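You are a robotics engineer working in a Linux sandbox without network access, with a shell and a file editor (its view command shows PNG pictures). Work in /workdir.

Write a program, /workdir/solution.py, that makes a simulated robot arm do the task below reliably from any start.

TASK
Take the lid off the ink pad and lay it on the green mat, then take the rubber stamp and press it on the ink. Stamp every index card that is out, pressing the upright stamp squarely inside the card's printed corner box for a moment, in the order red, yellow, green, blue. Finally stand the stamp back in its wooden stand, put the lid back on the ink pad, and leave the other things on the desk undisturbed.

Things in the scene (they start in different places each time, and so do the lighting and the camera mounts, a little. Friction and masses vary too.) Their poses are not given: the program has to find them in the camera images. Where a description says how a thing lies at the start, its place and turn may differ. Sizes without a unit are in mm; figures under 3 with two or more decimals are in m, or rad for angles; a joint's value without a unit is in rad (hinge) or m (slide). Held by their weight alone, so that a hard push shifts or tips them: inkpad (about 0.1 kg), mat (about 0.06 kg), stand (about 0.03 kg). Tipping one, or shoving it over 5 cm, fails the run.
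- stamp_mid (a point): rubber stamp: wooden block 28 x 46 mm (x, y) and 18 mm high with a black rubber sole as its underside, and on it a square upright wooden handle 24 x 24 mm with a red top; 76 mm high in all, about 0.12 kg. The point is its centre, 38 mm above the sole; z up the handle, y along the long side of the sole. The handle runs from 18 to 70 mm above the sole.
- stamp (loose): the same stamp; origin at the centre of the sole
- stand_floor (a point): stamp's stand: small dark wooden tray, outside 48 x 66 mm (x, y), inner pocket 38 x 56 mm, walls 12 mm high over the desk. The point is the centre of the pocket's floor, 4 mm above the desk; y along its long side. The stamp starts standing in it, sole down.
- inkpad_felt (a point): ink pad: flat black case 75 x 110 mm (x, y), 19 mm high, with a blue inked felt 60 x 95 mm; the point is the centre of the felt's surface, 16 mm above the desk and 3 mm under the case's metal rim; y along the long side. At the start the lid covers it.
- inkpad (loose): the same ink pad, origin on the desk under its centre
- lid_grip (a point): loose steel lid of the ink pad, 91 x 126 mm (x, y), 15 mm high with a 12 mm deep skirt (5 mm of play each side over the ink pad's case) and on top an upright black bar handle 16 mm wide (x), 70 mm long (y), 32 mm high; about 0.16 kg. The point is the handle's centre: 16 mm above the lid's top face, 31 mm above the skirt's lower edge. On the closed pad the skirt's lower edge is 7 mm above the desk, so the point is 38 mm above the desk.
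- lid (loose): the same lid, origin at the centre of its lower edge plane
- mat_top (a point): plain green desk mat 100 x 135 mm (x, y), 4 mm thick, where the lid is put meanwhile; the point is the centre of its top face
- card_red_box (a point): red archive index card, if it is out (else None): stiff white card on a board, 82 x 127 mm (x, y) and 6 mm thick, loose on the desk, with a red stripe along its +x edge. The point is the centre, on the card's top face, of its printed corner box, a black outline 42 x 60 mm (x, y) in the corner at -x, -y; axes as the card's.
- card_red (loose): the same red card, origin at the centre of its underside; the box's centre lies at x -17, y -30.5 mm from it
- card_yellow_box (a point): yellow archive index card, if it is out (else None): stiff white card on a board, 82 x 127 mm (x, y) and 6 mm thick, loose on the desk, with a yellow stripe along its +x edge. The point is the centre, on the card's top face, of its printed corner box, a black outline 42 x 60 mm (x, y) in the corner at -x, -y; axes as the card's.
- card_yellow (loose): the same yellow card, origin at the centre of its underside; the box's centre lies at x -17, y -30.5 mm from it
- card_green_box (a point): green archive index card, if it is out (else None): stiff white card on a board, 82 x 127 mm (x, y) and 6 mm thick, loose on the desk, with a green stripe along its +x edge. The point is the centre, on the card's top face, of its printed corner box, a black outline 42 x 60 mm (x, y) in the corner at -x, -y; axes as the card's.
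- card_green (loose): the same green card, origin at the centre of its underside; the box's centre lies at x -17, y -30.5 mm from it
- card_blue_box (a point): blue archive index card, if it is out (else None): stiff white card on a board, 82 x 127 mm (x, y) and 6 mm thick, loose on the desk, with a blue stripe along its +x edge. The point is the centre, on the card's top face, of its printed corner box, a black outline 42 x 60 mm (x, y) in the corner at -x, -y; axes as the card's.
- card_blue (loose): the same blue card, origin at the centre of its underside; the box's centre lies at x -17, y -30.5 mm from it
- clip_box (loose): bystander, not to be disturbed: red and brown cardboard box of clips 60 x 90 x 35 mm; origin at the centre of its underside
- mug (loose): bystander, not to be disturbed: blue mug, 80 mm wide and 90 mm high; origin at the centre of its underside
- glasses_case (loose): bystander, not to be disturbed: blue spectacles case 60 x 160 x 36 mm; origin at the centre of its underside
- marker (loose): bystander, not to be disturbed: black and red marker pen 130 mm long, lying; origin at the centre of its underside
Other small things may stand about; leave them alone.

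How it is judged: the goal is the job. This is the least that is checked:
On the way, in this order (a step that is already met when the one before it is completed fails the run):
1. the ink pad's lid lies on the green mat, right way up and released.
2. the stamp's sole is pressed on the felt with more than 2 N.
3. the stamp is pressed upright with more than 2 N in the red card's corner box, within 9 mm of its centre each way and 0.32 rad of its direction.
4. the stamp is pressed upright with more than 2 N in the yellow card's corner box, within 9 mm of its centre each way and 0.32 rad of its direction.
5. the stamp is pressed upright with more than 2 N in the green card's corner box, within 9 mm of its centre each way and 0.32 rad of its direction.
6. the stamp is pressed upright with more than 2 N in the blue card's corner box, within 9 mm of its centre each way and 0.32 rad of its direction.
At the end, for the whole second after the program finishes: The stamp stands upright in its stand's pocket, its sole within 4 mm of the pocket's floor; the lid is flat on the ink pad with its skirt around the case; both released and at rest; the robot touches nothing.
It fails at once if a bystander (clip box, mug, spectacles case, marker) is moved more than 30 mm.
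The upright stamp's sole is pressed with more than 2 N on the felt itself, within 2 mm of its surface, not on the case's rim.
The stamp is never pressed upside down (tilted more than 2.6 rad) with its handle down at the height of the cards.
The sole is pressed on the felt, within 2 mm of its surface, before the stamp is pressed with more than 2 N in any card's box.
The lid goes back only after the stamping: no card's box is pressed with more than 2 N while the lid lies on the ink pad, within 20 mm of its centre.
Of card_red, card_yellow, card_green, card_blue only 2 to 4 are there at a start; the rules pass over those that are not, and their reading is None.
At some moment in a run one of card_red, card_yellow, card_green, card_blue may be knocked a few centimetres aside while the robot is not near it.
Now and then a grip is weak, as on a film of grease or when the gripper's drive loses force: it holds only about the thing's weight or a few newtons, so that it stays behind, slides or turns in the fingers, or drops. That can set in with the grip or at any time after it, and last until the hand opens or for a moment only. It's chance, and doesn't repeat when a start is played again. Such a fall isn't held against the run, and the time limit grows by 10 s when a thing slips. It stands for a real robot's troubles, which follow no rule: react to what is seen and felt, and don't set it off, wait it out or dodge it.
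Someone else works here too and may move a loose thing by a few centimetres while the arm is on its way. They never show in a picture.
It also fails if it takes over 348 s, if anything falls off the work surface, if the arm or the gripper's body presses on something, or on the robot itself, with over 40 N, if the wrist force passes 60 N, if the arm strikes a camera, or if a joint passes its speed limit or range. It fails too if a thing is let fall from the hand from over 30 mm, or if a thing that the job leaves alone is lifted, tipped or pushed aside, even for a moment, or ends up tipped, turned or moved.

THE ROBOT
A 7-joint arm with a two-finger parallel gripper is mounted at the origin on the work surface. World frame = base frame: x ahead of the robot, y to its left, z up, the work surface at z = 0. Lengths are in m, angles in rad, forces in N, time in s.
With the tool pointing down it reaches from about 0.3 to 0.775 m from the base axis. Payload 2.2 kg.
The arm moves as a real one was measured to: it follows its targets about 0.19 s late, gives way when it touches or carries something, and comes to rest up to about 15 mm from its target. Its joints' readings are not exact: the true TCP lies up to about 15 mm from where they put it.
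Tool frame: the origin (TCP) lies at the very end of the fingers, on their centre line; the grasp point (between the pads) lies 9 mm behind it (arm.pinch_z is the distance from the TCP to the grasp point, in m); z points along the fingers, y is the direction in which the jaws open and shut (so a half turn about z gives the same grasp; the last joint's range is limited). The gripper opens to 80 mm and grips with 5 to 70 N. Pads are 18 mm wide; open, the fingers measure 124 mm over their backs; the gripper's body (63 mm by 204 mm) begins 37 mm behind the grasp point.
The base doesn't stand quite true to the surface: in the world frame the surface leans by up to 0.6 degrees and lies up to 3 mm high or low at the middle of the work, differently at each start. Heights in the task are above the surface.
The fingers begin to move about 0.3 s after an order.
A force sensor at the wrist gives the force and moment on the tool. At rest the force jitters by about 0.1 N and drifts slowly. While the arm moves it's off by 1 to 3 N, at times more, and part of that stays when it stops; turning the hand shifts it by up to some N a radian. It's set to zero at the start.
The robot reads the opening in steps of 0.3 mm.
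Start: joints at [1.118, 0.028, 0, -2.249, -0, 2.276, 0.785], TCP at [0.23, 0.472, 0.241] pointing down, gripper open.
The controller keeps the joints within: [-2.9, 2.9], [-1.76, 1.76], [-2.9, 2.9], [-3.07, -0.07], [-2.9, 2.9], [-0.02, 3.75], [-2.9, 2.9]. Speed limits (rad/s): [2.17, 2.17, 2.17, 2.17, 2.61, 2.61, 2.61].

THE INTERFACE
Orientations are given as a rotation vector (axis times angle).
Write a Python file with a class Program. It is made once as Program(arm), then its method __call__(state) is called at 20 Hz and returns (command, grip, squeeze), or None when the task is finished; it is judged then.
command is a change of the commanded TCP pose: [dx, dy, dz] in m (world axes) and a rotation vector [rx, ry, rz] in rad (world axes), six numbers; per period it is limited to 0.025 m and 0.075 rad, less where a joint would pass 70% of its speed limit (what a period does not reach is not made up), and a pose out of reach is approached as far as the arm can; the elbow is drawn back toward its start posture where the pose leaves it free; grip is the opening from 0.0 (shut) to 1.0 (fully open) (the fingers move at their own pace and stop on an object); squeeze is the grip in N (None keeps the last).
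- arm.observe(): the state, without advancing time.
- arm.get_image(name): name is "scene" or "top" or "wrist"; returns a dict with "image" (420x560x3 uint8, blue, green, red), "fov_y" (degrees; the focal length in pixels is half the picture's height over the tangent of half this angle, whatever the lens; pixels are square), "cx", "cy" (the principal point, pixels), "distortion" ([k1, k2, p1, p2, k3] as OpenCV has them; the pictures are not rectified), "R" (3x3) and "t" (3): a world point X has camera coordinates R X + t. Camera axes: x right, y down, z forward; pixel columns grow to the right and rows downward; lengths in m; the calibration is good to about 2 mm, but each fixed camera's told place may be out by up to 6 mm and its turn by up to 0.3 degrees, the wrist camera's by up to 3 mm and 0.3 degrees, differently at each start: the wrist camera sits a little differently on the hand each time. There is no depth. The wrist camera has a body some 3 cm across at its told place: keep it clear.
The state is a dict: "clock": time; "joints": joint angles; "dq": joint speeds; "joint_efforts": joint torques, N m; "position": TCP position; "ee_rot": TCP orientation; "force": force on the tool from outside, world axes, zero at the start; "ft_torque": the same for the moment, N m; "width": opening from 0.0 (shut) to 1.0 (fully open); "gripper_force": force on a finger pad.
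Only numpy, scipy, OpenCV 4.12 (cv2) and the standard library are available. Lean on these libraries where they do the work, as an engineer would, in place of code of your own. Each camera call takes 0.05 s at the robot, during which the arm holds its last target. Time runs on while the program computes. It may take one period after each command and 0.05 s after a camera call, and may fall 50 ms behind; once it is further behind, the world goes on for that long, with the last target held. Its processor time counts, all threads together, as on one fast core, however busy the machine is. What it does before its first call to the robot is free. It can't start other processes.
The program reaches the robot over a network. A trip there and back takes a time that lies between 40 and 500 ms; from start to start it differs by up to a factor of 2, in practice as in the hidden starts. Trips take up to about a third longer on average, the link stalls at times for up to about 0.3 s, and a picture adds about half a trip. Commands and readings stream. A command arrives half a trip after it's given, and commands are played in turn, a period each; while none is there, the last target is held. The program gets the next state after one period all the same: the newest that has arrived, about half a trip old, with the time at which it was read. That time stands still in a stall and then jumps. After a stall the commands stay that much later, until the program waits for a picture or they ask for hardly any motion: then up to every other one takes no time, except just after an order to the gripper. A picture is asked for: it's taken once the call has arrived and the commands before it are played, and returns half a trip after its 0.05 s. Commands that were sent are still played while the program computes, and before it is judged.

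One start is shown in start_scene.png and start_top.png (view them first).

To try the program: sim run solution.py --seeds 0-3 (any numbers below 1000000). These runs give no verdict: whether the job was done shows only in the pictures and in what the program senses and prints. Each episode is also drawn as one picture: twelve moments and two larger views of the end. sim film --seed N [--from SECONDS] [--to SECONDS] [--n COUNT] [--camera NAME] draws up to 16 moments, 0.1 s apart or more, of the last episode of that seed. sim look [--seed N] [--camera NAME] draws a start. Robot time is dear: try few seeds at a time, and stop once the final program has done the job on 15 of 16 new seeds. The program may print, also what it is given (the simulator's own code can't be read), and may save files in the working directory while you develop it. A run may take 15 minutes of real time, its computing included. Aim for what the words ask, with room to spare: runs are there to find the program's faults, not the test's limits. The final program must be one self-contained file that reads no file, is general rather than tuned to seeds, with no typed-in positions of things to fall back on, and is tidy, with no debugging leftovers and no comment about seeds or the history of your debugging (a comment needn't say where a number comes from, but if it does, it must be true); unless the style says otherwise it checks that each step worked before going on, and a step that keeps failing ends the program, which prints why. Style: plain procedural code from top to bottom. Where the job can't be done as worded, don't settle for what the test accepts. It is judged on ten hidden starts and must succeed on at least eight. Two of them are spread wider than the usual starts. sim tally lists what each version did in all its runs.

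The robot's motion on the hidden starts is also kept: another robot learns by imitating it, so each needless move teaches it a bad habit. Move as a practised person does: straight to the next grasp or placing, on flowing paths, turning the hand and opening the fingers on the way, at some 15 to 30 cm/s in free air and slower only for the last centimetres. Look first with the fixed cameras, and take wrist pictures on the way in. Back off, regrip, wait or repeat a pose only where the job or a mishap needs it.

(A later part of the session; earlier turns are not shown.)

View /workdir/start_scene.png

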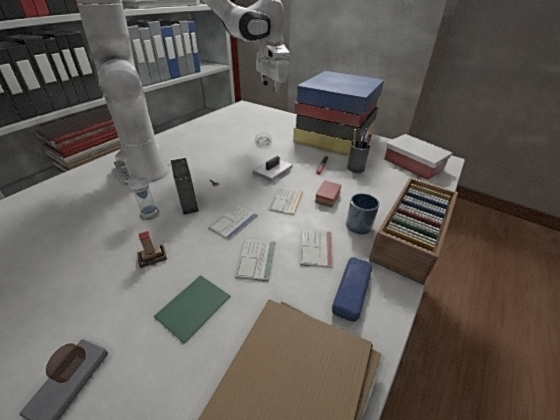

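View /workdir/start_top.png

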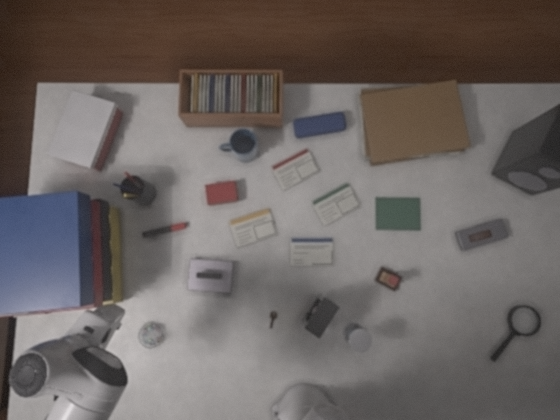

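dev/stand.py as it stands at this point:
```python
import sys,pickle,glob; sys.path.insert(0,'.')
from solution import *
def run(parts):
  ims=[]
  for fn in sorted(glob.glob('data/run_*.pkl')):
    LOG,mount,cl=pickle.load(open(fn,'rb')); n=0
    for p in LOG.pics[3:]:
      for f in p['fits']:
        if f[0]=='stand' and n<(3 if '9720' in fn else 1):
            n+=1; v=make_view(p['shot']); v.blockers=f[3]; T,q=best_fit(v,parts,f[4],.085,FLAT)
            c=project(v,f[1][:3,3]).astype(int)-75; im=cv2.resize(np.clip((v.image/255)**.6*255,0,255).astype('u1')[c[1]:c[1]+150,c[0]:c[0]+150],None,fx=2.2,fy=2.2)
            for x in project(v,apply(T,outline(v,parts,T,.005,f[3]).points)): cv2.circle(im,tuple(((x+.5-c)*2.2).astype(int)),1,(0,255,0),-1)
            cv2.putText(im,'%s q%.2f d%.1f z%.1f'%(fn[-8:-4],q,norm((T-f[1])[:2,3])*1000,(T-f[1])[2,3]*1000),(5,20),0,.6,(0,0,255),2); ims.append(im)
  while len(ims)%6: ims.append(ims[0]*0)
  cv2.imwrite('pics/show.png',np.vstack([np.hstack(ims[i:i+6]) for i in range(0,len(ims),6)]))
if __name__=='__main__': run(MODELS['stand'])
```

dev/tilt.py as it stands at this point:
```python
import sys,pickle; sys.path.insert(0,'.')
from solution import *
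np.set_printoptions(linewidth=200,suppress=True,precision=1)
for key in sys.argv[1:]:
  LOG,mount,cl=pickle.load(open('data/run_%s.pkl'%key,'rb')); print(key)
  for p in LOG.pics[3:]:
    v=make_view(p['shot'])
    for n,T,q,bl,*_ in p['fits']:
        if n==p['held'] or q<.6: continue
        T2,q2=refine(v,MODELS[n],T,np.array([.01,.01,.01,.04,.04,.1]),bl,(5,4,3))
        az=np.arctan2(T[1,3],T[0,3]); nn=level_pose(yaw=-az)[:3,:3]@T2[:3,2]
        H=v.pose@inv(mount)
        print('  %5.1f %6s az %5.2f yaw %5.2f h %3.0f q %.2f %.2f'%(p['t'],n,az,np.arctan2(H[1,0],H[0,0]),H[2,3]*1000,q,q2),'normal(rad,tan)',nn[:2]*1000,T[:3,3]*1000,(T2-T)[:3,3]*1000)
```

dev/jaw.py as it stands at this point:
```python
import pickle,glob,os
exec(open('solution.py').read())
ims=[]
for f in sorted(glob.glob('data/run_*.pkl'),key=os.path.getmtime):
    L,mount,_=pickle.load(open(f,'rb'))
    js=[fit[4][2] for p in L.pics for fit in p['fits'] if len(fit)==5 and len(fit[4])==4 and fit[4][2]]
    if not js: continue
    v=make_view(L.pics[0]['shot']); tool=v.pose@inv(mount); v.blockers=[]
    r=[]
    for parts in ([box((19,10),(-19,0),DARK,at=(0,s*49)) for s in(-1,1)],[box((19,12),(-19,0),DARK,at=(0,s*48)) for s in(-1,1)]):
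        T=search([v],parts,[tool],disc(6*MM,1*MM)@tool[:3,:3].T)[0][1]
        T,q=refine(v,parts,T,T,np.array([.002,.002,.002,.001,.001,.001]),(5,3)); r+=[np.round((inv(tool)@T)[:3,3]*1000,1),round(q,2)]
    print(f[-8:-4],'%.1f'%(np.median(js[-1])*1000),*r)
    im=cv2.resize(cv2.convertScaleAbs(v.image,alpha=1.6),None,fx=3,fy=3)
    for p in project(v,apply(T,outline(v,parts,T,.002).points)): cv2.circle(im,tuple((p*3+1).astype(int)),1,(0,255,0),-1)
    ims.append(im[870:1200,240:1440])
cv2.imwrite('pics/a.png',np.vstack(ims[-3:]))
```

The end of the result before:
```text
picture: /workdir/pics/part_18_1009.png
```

```bash
cd /workdir && sim run solution.py --seeds 2000-2003 | tee out_c.txt; sim tally | tail -2
```

```text
seed 2000: ran (68.79 s, 2.27 s of it while the program computed)
  peaks (forces smoothed over 0.04 s; joint_speed as a share of its limit): {'wrist_N': 8.52, 'joint_speed': 0.48}; upsets: ['mat was moved 18 mm at 2.0 s', 'card_green knocked at 52.3 s']
  printed:
    26.0 s: the stamp has slid in the fingers
    67.4 s: done, stamped red, green, blue
seed 2001: ran (78.68 s, 2.77 s of it while the program computed)
  peaks (forces smoothed over 0.04 s; joint_speed as a share of its limit): {'wrist_N': 7.77, 'joint_speed': 0.49}
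  printed:
    67.3 s: the lid stops short of its seat on the ink pad
    71.0 s: the lid stops short of its seat on the ink pad
    77.3 s: done, stamped red, yellow, green, blue
seed 2002: ran (70.46 s, 1.83 s of it while the program computed)
  peaks (forces smoothed over 0.04 s; joint_speed as a share of its limit): {'wrist_N': 8.67, 'joint_speed': 0.34}
  printed:
    69.1 s: done, stamped red, yellow, green, blue
seed 2003: ran (80.53 s, 2.77 s of it while the program computed)
  peaks (forces smoothed over 0.04 s; joint_speed as a share of its limit): {'wrist_N': 6.86, 'joint_speed': 0.5}
  printed:
    9.2 s: the lid slipped out of the fingers
    64.7 s: the lid slipped out of the fingers
    79.1 s: done, stamped yellow, green, blue
seed 2000 drawn, picture: /workdir/pics/film_179_2000.png
seed 2001 drawn, picture: /workdir/pics/film_179_2001.png
seed 2002 drawn, picture: /workdir/pics/film_179_2002.png
seed 2003 drawn, picture: /workdir/pics/film_179_2003.png
4 run
version 17, dev/ends.py: 2 runs, on seeds 112,1009; peak wrist force 9 N, highest fall 0 mm, largest shift of a thing to be left alone 0 mm
version 18, solution.py as it stands: 4 runs, on seeds 2000-2003; peak wrist force 9 N, highest fall 0 mm, largest shift of a thing to be left alone 0 mm
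```

```bash
cd /workdir && sim film --seed 2001 --camera wrist --from 63.5 --to 78 --n 16
```

View /workdir/pics/film_179_2001.png

View /workdir/pics/part_19_2001.png

```text
picture: /workdir/pics/part_19_2001.png
```

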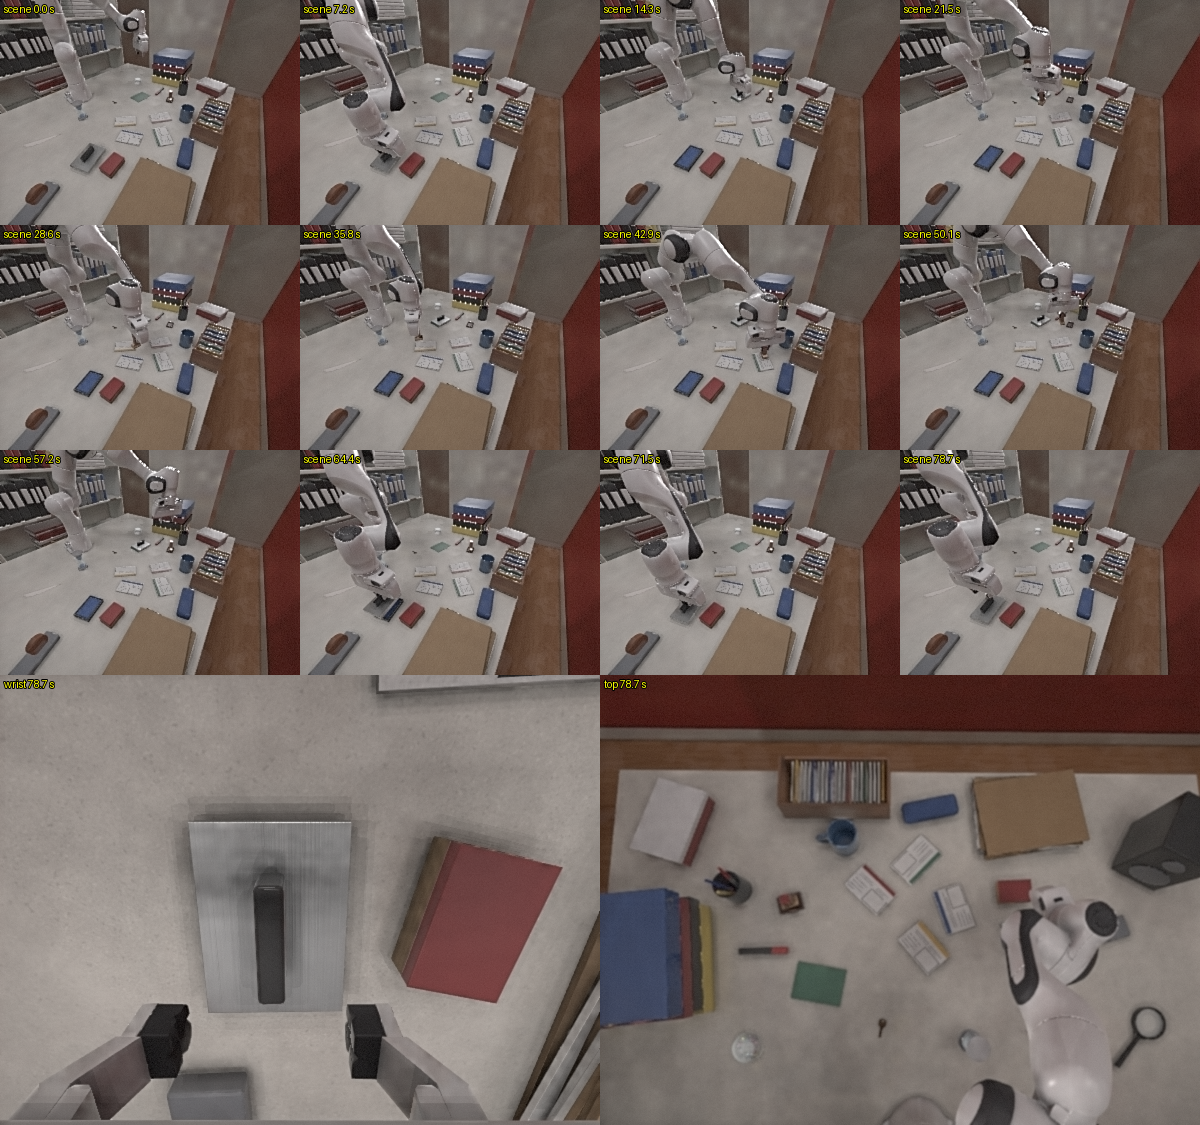

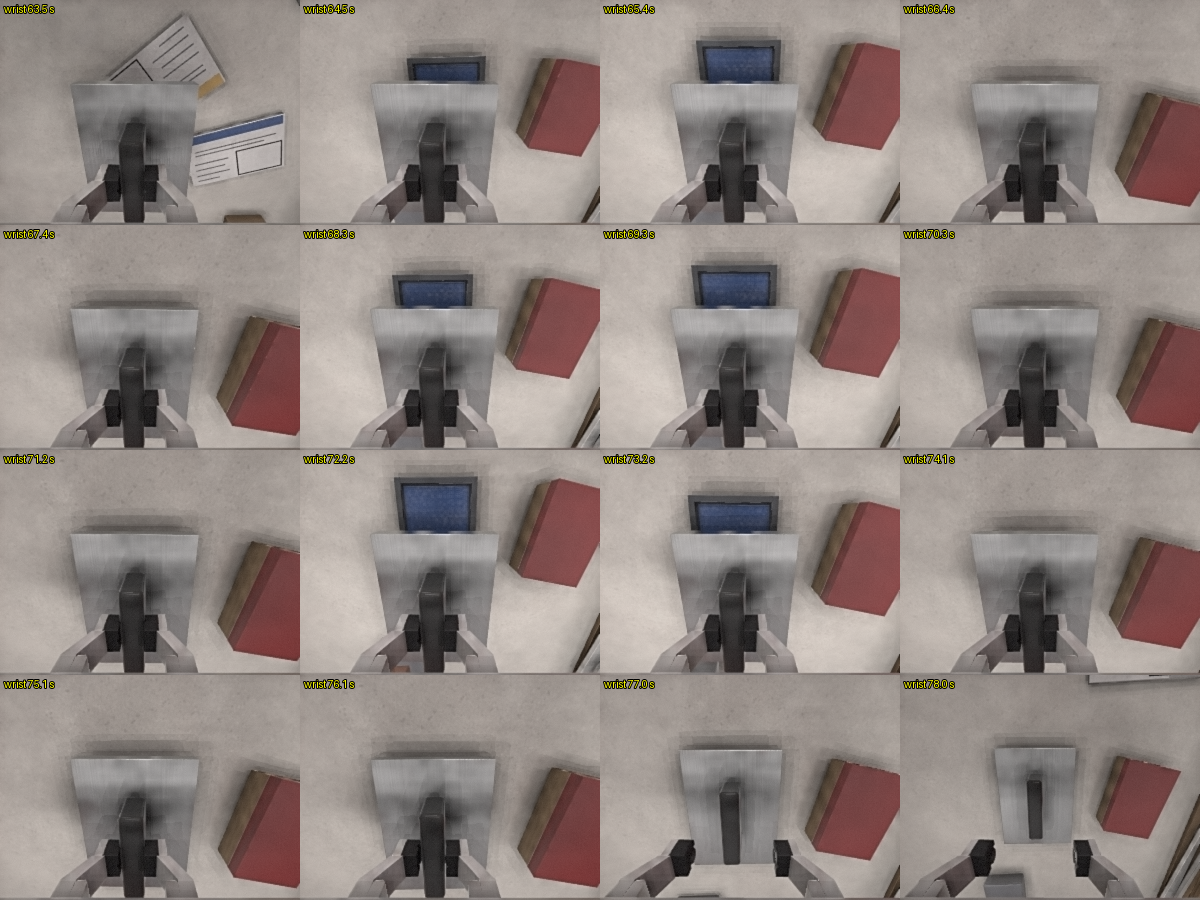

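```bash
cd /workdir && sim run dev/logged.py --seeds 2001 | tee out.txt; sim film --seed 2001 --camera wrist --from 58 --to 66 --n 12
```

```text
seed 2001: ran (68.93 s, 3.33 s of it while the program computed)
  peaks (forces smoothed over 0.04 s; joint_speed as a share of its limit): {'wrist_N': 7.78, 'joint_speed': 0.49}
  printed:
      5.1 lid q0.67 d[0.4 -18.1 6.4 -1 0 9]
      7.8      gripped lid 15.6 -0.2 -0.2 -0.6 6 -2 12 lean 0.00 
     11.0 mat q0.84 d[2.4 10.5 -8.9 -0 0 7] hand[2.1 -2.2 -0.9 -4 -21 2]
     13.5      lower 2.4s lag 5 felt 5.2 3.1 -0.0 3.4 3 -3 -1
     16.7 stamp q0.70 d[7.5 -1.0 1.7 -0 -0 97]
     19.4      gripped stamp 23.9 2.0 0.7 1.1 -1 4 -2 lean 0.00 
     23.6 pad q0.85 d[-3.4 -1.6 0.1 -0 0 -1] hand[-1.9 -1.9 0.4 1 -3 -1]
     25.9      lower 2.4s lag 4 felt 5.3 1.6 1.7 2.9 9 -3 -8
     26.4 pad q0.74 d[1.4 0.9 -0.3 -0 -0 -1] hand[-3.6 -1.7 2.8 2 -52 -1] OFF[-1.0 1.4 0.7] -0.007
     29.3 red q1.00 d[-2.9 -1.8 -1.3 -0 0 -0] hand[-3.8 -1.9 2.5 2 -50 -1]
     31.7      lower 2.5s lag 4 felt 4.7 0.5 1.1 1.3 6 5 2
     32.0 red q0.91 d[-0.9 -0.5 0.6 -0 0 2] hand[-4.8 -2.0 3.2 2 -50 -2] OFF[-0.4 1.2 -0.1] 0.001
     34.1 yellow q0.99 d[-4.4 0.9 -1.4 -0 -0 16] hand[-3.9 -2.0 2.6 3 -49 -2]
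     36.7      lower 2.6s lag 5 felt 5.8 0.9 -0.0 1.3 -8 2 -1
     37.1 yellow q0.96 d[0.4 0.5 1.0 -0 -0 0] hand[-4.8 -2.0 3.3 1 -51 -2] OFF[0.8 -0.7 -0.4] -0.002
     39.7 green q0.90 d[0.2 -1.9 -0.1 -0 -0 -1] hand[-3.9 -1.7 3.0 1 -46 -1]
     42.1      lower 2.3s lag 5 felt 4.5 -0.2 0.5 2.4 7 12 1
     42.4 green q0.88 d[0.1 -1.2 2.8 -0 -0 -1] hand[-3.5 -1.7 2.3 1 -47 -1] OFF[-1.0 -1.0 0.2] 0.003
     44.7 blue q1.00 d[-4.4 -5.6 -2.7 -0 -0 2] hand[-4.0 -1.9 3.1 1 -45 -2]
     47.2      lower 2.5s lag 5 felt 5.3 0.1 -0.6 4.7 -8 7 2
     47.6 blue q1.00 d[-1.0 -0.1 0.4 -0 -0 -2] hand[-4.2 -2.1 2.8 2 -49 -1] OFF[-0.7 -0.8 4.5] 0.004
     50.3 stand q0.91 d[-0.0 -5.6 -4.7 -0 -0 8] hand[-3.7 -2.0 2.6 2 -47 -1]
     53.2      lower 2.9s lag 4 felt 3.6 0.4 0.5 2.7 -13 -2 5
     57.0 lid q0.74 d[3.2 2.4 -1.7 -1 -1 -5]
     59.6      gripped lid 15.6 1.4 0.9 1.6 5 4 1 lean 0.00 
     62.8 pad q0.99 d[1.2 -0.3 -0.9 -0 -0 5] hand[-4.9 -1.3 0.8 -0 -12 0]
     65.9      lower 3.2s lag 5 felt 5.3 0.2 -0.7 2.7 8 0 2
     67.5 lid q0.69 d[-0.3 -4.7 -1.9 -52 5 -3]
    67.5 s: done, stamped red, yellow, green, blue
    log 8536 drift 7.4 33.7 0.0
seed 2001 drawn, picture: /workdir/pics/film_180_2001.png
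1 run
picture: /workdir/pics/part_20_2001.png
```

View /workdir/pics/part_20_2001.png

```bash
cd /workdir && cat > dev/lidgrip.py <<'E'
import pickle,glob,os,sys
exec(open('solution.py').read())
robot.arm=SimpleNamespace(pinch_z=.009)
mm=lambda v:' '.join(['%5.1f'%(x*1000) for x in v[:3]]+['%4.0f'%(x*1000) for x in v[3:]])
_r=refine; Q=[]
def refine(*a):
    r=_r(*a); Q.append(r[1]); return r
ims=[]
for f in sorted(glob.glob('data/run_*.pkl'),key=os.path.getmtime):
    L,mount,_=pickle.load(open(f,'rb'))
    for p in L.pics:
        for fit in p['fits']:
            if len(fit)==5 and fit[0]=='lid' and len(fit[4])==4:
                robot.in_hand,robot.grasp,js,g=fit[4]; robot.held='lid'; robot.state={'width':g/80}
                new=f[-8:-4] in('8536','7281','6623')
                robot.jaw_centres=list(js) if new else [0.001]+list(js)
                v=make_view(p['shot']); v.tool=v.pose@inv(mount); v.blockers=fit[3][:1]; Q.clear(); pre=robot.in_hand
                check_grip(v)
                print(f[-8:-4],'%5.1f'%p['t'],'pre',mm(step_between(inv(robot.grasp),pre)),'| post',mm(step_between(inv(robot.grasp),robot.in_hand)),'q %.2f %.2f'%(max(Q[:3]),max(Q[3:],default=0)))
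                if f[-8:-4]=='8536':
                    im=cv2.resize(cv2.convertScaleAbs(v.image,alpha=1.3),None,fx=2,fy=2)
                    for T,c in((v.tool@squared(pre),(0,0,255)),(v.tool@robot.in_hand,(0,255,0))):
                        for q in project(v,apply(T,outline(v,MODELS['lid'],T,.003,v.blockers).points)): cv2.circle(im,tuple((q*2+.5).astype(int)),1,c,-1)
                    ims.append(im[200:840,200:850])
cv2.imwrite('pics/a.png',np.hstack(ims))
E
python3 dev/lidgrip.py
```

View /workdir/pics/a.png

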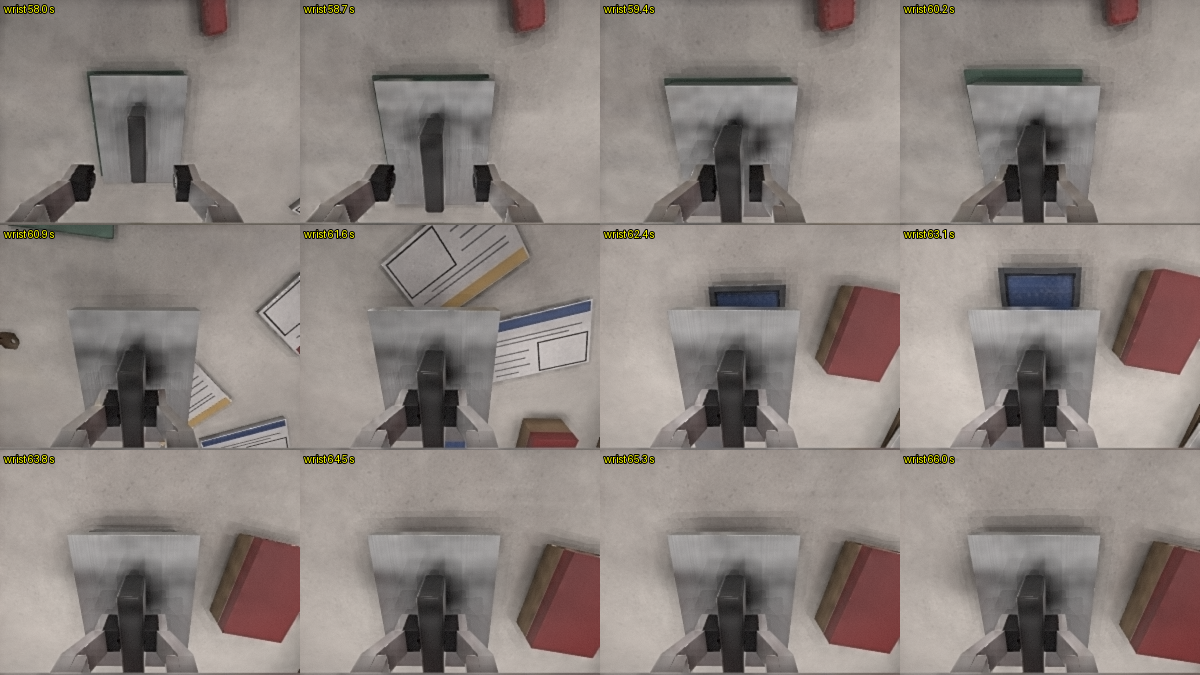

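```text
4132   9.3 pre   0.2   0.0   0.7    0   -7   -0 | post   1.6   0.8   1.8   -3  -22    5 q 0.83 0.00
4132  50.0 pre   0.8   0.8   0.6    0   10   -0 | post   1.5   0.7   0.7   -3    5    2 q 0.85 0.00
4132  53.7 pre   1.5   0.7   0.7   -3    5    2 | post   0.7   0.5   5.4   -0   -8    4 q 0.84 0.00
4947   8.0 pre  -3.3   0.0   0.7   -0   -9    0 | post  -1.4   1.9   0.5   -1  -11   -2 q 0.74 0.74
4947  52.4 pre   0.7   1.9   1.1   -0    3   -0 | post  -8.4   1.7   2.7    1  -19    5 q 0.60 0.87
7151   9.6 pre  -4.2   0.0   1.9    0    1    0 | post  -2.5  -1.4   1.2   -1    5    1 q 0.78 0.77
7151  64.9 pre   0.0  -1.4   0.4    0    1   -0 | post   1.6  -1.7   1.4    4   -6   -5 q 0.73 0.76
3079   9.8 pre  -4.4   0.0   0.0   -0   -9    0 | post  -2.8   1.3   0.3   -4  -15    7 q 0.87 0.00
3079  70.2 pre   5.2   1.3  -0.0    0   16   -0 | post   4.4   0.8   0.2    0    8    1 q 0.86 0.00
3934   9.2 pre  -0.6   0.0   0.2   -0   -2    0 | post   0.8   0.8   1.7   -3   -9    2 q 0.83 0.00
3934  59.4 pre   0.7   0.8   0.9    0    4   -0 | post   0.9   0.2  -0.1    6   16   -3 q 0.86 0.00
2854  11.0 pre  -0.1   0.0   1.3   -0    9    0 | post  -0.7   1.1   0.6   -1   18    4 q 0.81 0.00
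2854  54.0 pre  -0.3   1.1   2.2   -0    1   -0 | post  -1.2   1.4   5.5   -3   -1    4 q 0.86 0.00
2854  64.1 pre   0.3   1.2   1.6    0   -5    0 | post   3.1   1.1   1.9    0    2   -2 q 0.85 0.00
8490  10.1 pre   0.8   0.0   0.3   -0   10   -0 | post   0.8   0.1   0.2   -7   18   -3 q 0.87 0.00
8490  11.2 pre   0.8   0.1   0.2   -7   18   -3 | post   0.9  -0.2   0.9   -3   23   -1 q 0.82 0.00
8490  12.6 pre   0.8  -0.2   0.9   -3   23   -0 | post   0.9  -0.3   0.8   -2   23   -1 q 0.83 0.00
8490  59.0 pre   1.2  -0.2   1.2   -0    8    0 | post   2.0  -0.9  -0.2    5   20   -1 q 0.85 0.00
1347  11.7 pre  -0.6   0.0  -0.8   -0    9   -0 | post  -0.3   1.7  -2.2    1   21    3 q 0.80 0.81
1347  89.2 pre   0.3   1.7   1.2    0   13    0 | post   1.8   1.7   1.1    0    2    2 q 0.86 0.00
3808   8.3 pre  -0.7   0.0   0.1    0    6    0 | post   1.2   2.0   0.9   -0    8   -2 q 0.89 0.00
3808  88.8 pre  -0.8   2.0   0.2   -0  -11   -0 | post   0.6   2.2   0.6   -3  -18   -8 q 0.82 0.00
9700  11.6 pre   0.1   0.0   0.7    0    9    0 | post   0.8  -0.5  -1.8    1   19    2 q 0.62 0.76
9700  87.2 pre  -1.8  -0.5   0.5   -0    1    0 | post  -2.4   0.1   3.4   -4  -16    1 q 0.62 0.78
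6542  11.2 pre   0.7   0.0   0.8    0   -5   -0 | post   2.3   1.3   2.2   -2  -19    1 q 0.86 0.00
6542  69.8 pre  -0.8   1.3   0.8   -0    7   -0 | post  -4.4   1.4   3.0   -2   -4    6 q 0.81 0.00
3720   9.7 pre   1.7   0.0  -4.1   -0    8   -0 | post   2.7  -1.4  -3.5    5    4   -2 q 0.87 0.00
3720  75.6 pre  -0.3  -1.4   1.2   -0   -1    0 | post  -0.5  -1.6   2.4   -0   -5   -2 q 0.80 0.79
1667   9.2 pre  -0.3   0.0   0.6    0   -2   -0 | post   1.3   0.6  -0.8    1  -12   -2 q 0.81 0.00
1667  95.8 pre   0.4   0.6   1.5   -0   -7    0 | post   0.2   0.8   2.0   -2  -25    9 q 0.87 0.00
2396  15.9 pre   0.3   0.0   0.6    0   13    0 | post   0.7   1.7   4.6   -4   -9    4 q 0.60 0.85
2396  54.4 pre   0.1   1.7   1.5   -0   -5    0 | post  -1.6   1.3   4.1    2  -13    5 q 0.85 0.00
0114  17.6 pre   0.5   0.0   0.6    0    2   -0 | post   1.5   2.0   1.4   -0   11   -0 q 0.87 0.00
0114  64.2 pre   0.7   2.0   1.6    0    5   -0 | post   0.5   2.1   2.6   -1   -6   -6 q 0.89 0.00
1399   9.3 pre  -1.3   0.0   1.4    0   -2    0 | post   0.2   0.5   2.0   -3   -7    3 q 0.81 0.00
1399  58.6 pre   0.8   0.5   1.8   -0   -6   -0 | post  -0.5  -0.2   4.6    3  -16    7 q 0.85 0.00
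9475  11.1 pre   0.7   0.0   0.6    0   -7   -0 | post   2.0   0.1   0.6   -2  -27    9 q 0.88 0.00
9475  57.4 pre  -1.1   0.1   1.1   -0   -2    0 | post   0.3   0.0   0.8   -0   -2    9 q 0.82 0.00
7931   9.2 pre  -1.2   0.0   1.0   -0   -1    0 | post   0.4  -0.4   5.0    2   -9   -1 q 0.63 0.85
7931  51.1 pre  -0.4  -0.4   0.5   -0   -7    0 | post  -0.6  -0.4   2.4    1  -23    0 q 0.88 0.00
5390  10.8 pre   0.4   0.0   0.5    0   -8   -0 | post   1.5   2.9   2.4    5  -28   -4 q 0.91 0.00
5390  12.0 pre   1.5   2.9   2.4    5  -28   -4 | post   0.4   2.9   2.1    4  -32   -4 q 0.87 0.00
5390  66.5 pre  -0.3   2.9   1.7   -0   -3   -0 | post   0.3   2.5  -0.0    5   14   -7 q 0.78 0.73
0343   9.2 pre  -0.8   0.0   1.6   -0   -4   -0 | post  -0.6   1.4   0.9   -3  -53   -1 q 0.56 0.73
0343  47.4 pre   0.2   1.4   0.8    0  -11    0 | post  -5.6   1.4   7.7   -1  -27    2 q 0.38 0.83
2521  10.3 pre   0.5   0.0   1.7   -0   -6    0 | post   1.5   0.8   2.6    4   -9   13 q 0.81 0.00
2521  52.8 pre   0.9   0.8   2.0   -0    5    0 | post   2.8   1.5   1.1   -1    2   -2 q 0.80 0.00
8477   7.0 pre  -2.4   0.0   1.0   -0    5    0 | post  -0.3   2.1   1.0   -2   -0    1 q 0.81 0.00
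8477  56.3 pre  -0.3   2.1   1.8   -0   11    0 | post   0.8   2.2   0.1   -3   -1    3 q 0.75 0.77
9720   9.9 pre   0.4   0.0  -0.2    0   -7    0 | post   1.4   0.6   1.4   -0  -25   -2 q 0.82 0.00
9720  52.9 pre   1.0   0.6   0.8    0    3    0 | post   0.7   0.9   0.3   -1   -6   -4 q 0.82 0.00
1956   7.7 pre  -2.5   0.0   1.0    0    2   -0 | post  -1.5   0.7   1.3   -3    6    1 q 0.82 0.00
1956  49.4 pre   0.3   0.7   0.5    0    9    0 | post   0.2   0.7   2.6   -3   -8   -5 q 0.85 0.00
6547   8.4 pre  -1.2   0.0   2.6    0   -1   -0 | post  -1.7   3.8   3.5   -6  -22    8 q 0.81 0.00
6547  55.4 pre  -1.0   3.8   0.0    0    1   -0 | post  -2.6   4.0   4.8   -3   -2    6 q 0.75 0.87
8670   9.3 pre  -0.7   0.0   0.5    0   -3    0 | post   0.9   1.2   1.1   -4  -10    0 q 0.79 0.80
8670  57.8 pre  -0.7   1.2  -0.2   -0    9    0 | post  -1.2   0.2  -1.3    4   13    7 q 0.87 0.00
8474  10.6 pre   1.3   0.0   1.3   -0   -5   -0 | post   2.5   0.9   2.5    3  -13    4 q 0.76 0.74
8474  13.6 pre   2.5   0.9   2.5    3  -13    4 | post   2.4   0.9   2.5    3  -16    4 q 0.77 0.76
8474  15.9 pre   2.4   0.9   2.5    3  -16    4 | post   2.4   0.8   2.7    4  -14    5 q 0.74 0.72
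8474  60.0 pre  -1.6   0.9   1.0   -0    8   -0 | post  -1.9   1.6  -0.1   -3   24    2 q 0.82 0.00
7281  10.2 pre   0.0  -1.4   0.5    0    8    0 | post   0.3  -0.1   0.6    1   15    5 q 0.75 0.78
7281  59.3 pre  -0.9  -0.1   1.8   -0    3    0 | post  -1.0  -0.1   2.3    1   -5   -4 q 0.79 0.78
6623  10.1 pre  -0.7   2.7   0.6   -0    8    0 | post  -0.6   2.9   0.2    3   15   16 q 0.77 0.80
6623  61.6 pre  -1.1   2.9   1.4    0    3   -0 | post  -0.8   3.2   1.7    0   20   -4 q 0.76 0.64
8536  10.6 pre   0.0  -2.6  -0.6    0   -6    0 | post   2.1  -2.2  -0.9   -4  -21    2 q 0.67 0.65
8536  62.4 pre  -1.2  -2.2   1.6   -0   -4   -0 | post  -4.9  -1.3   0.8   -0  -12    0 q 0.68 0.63
```

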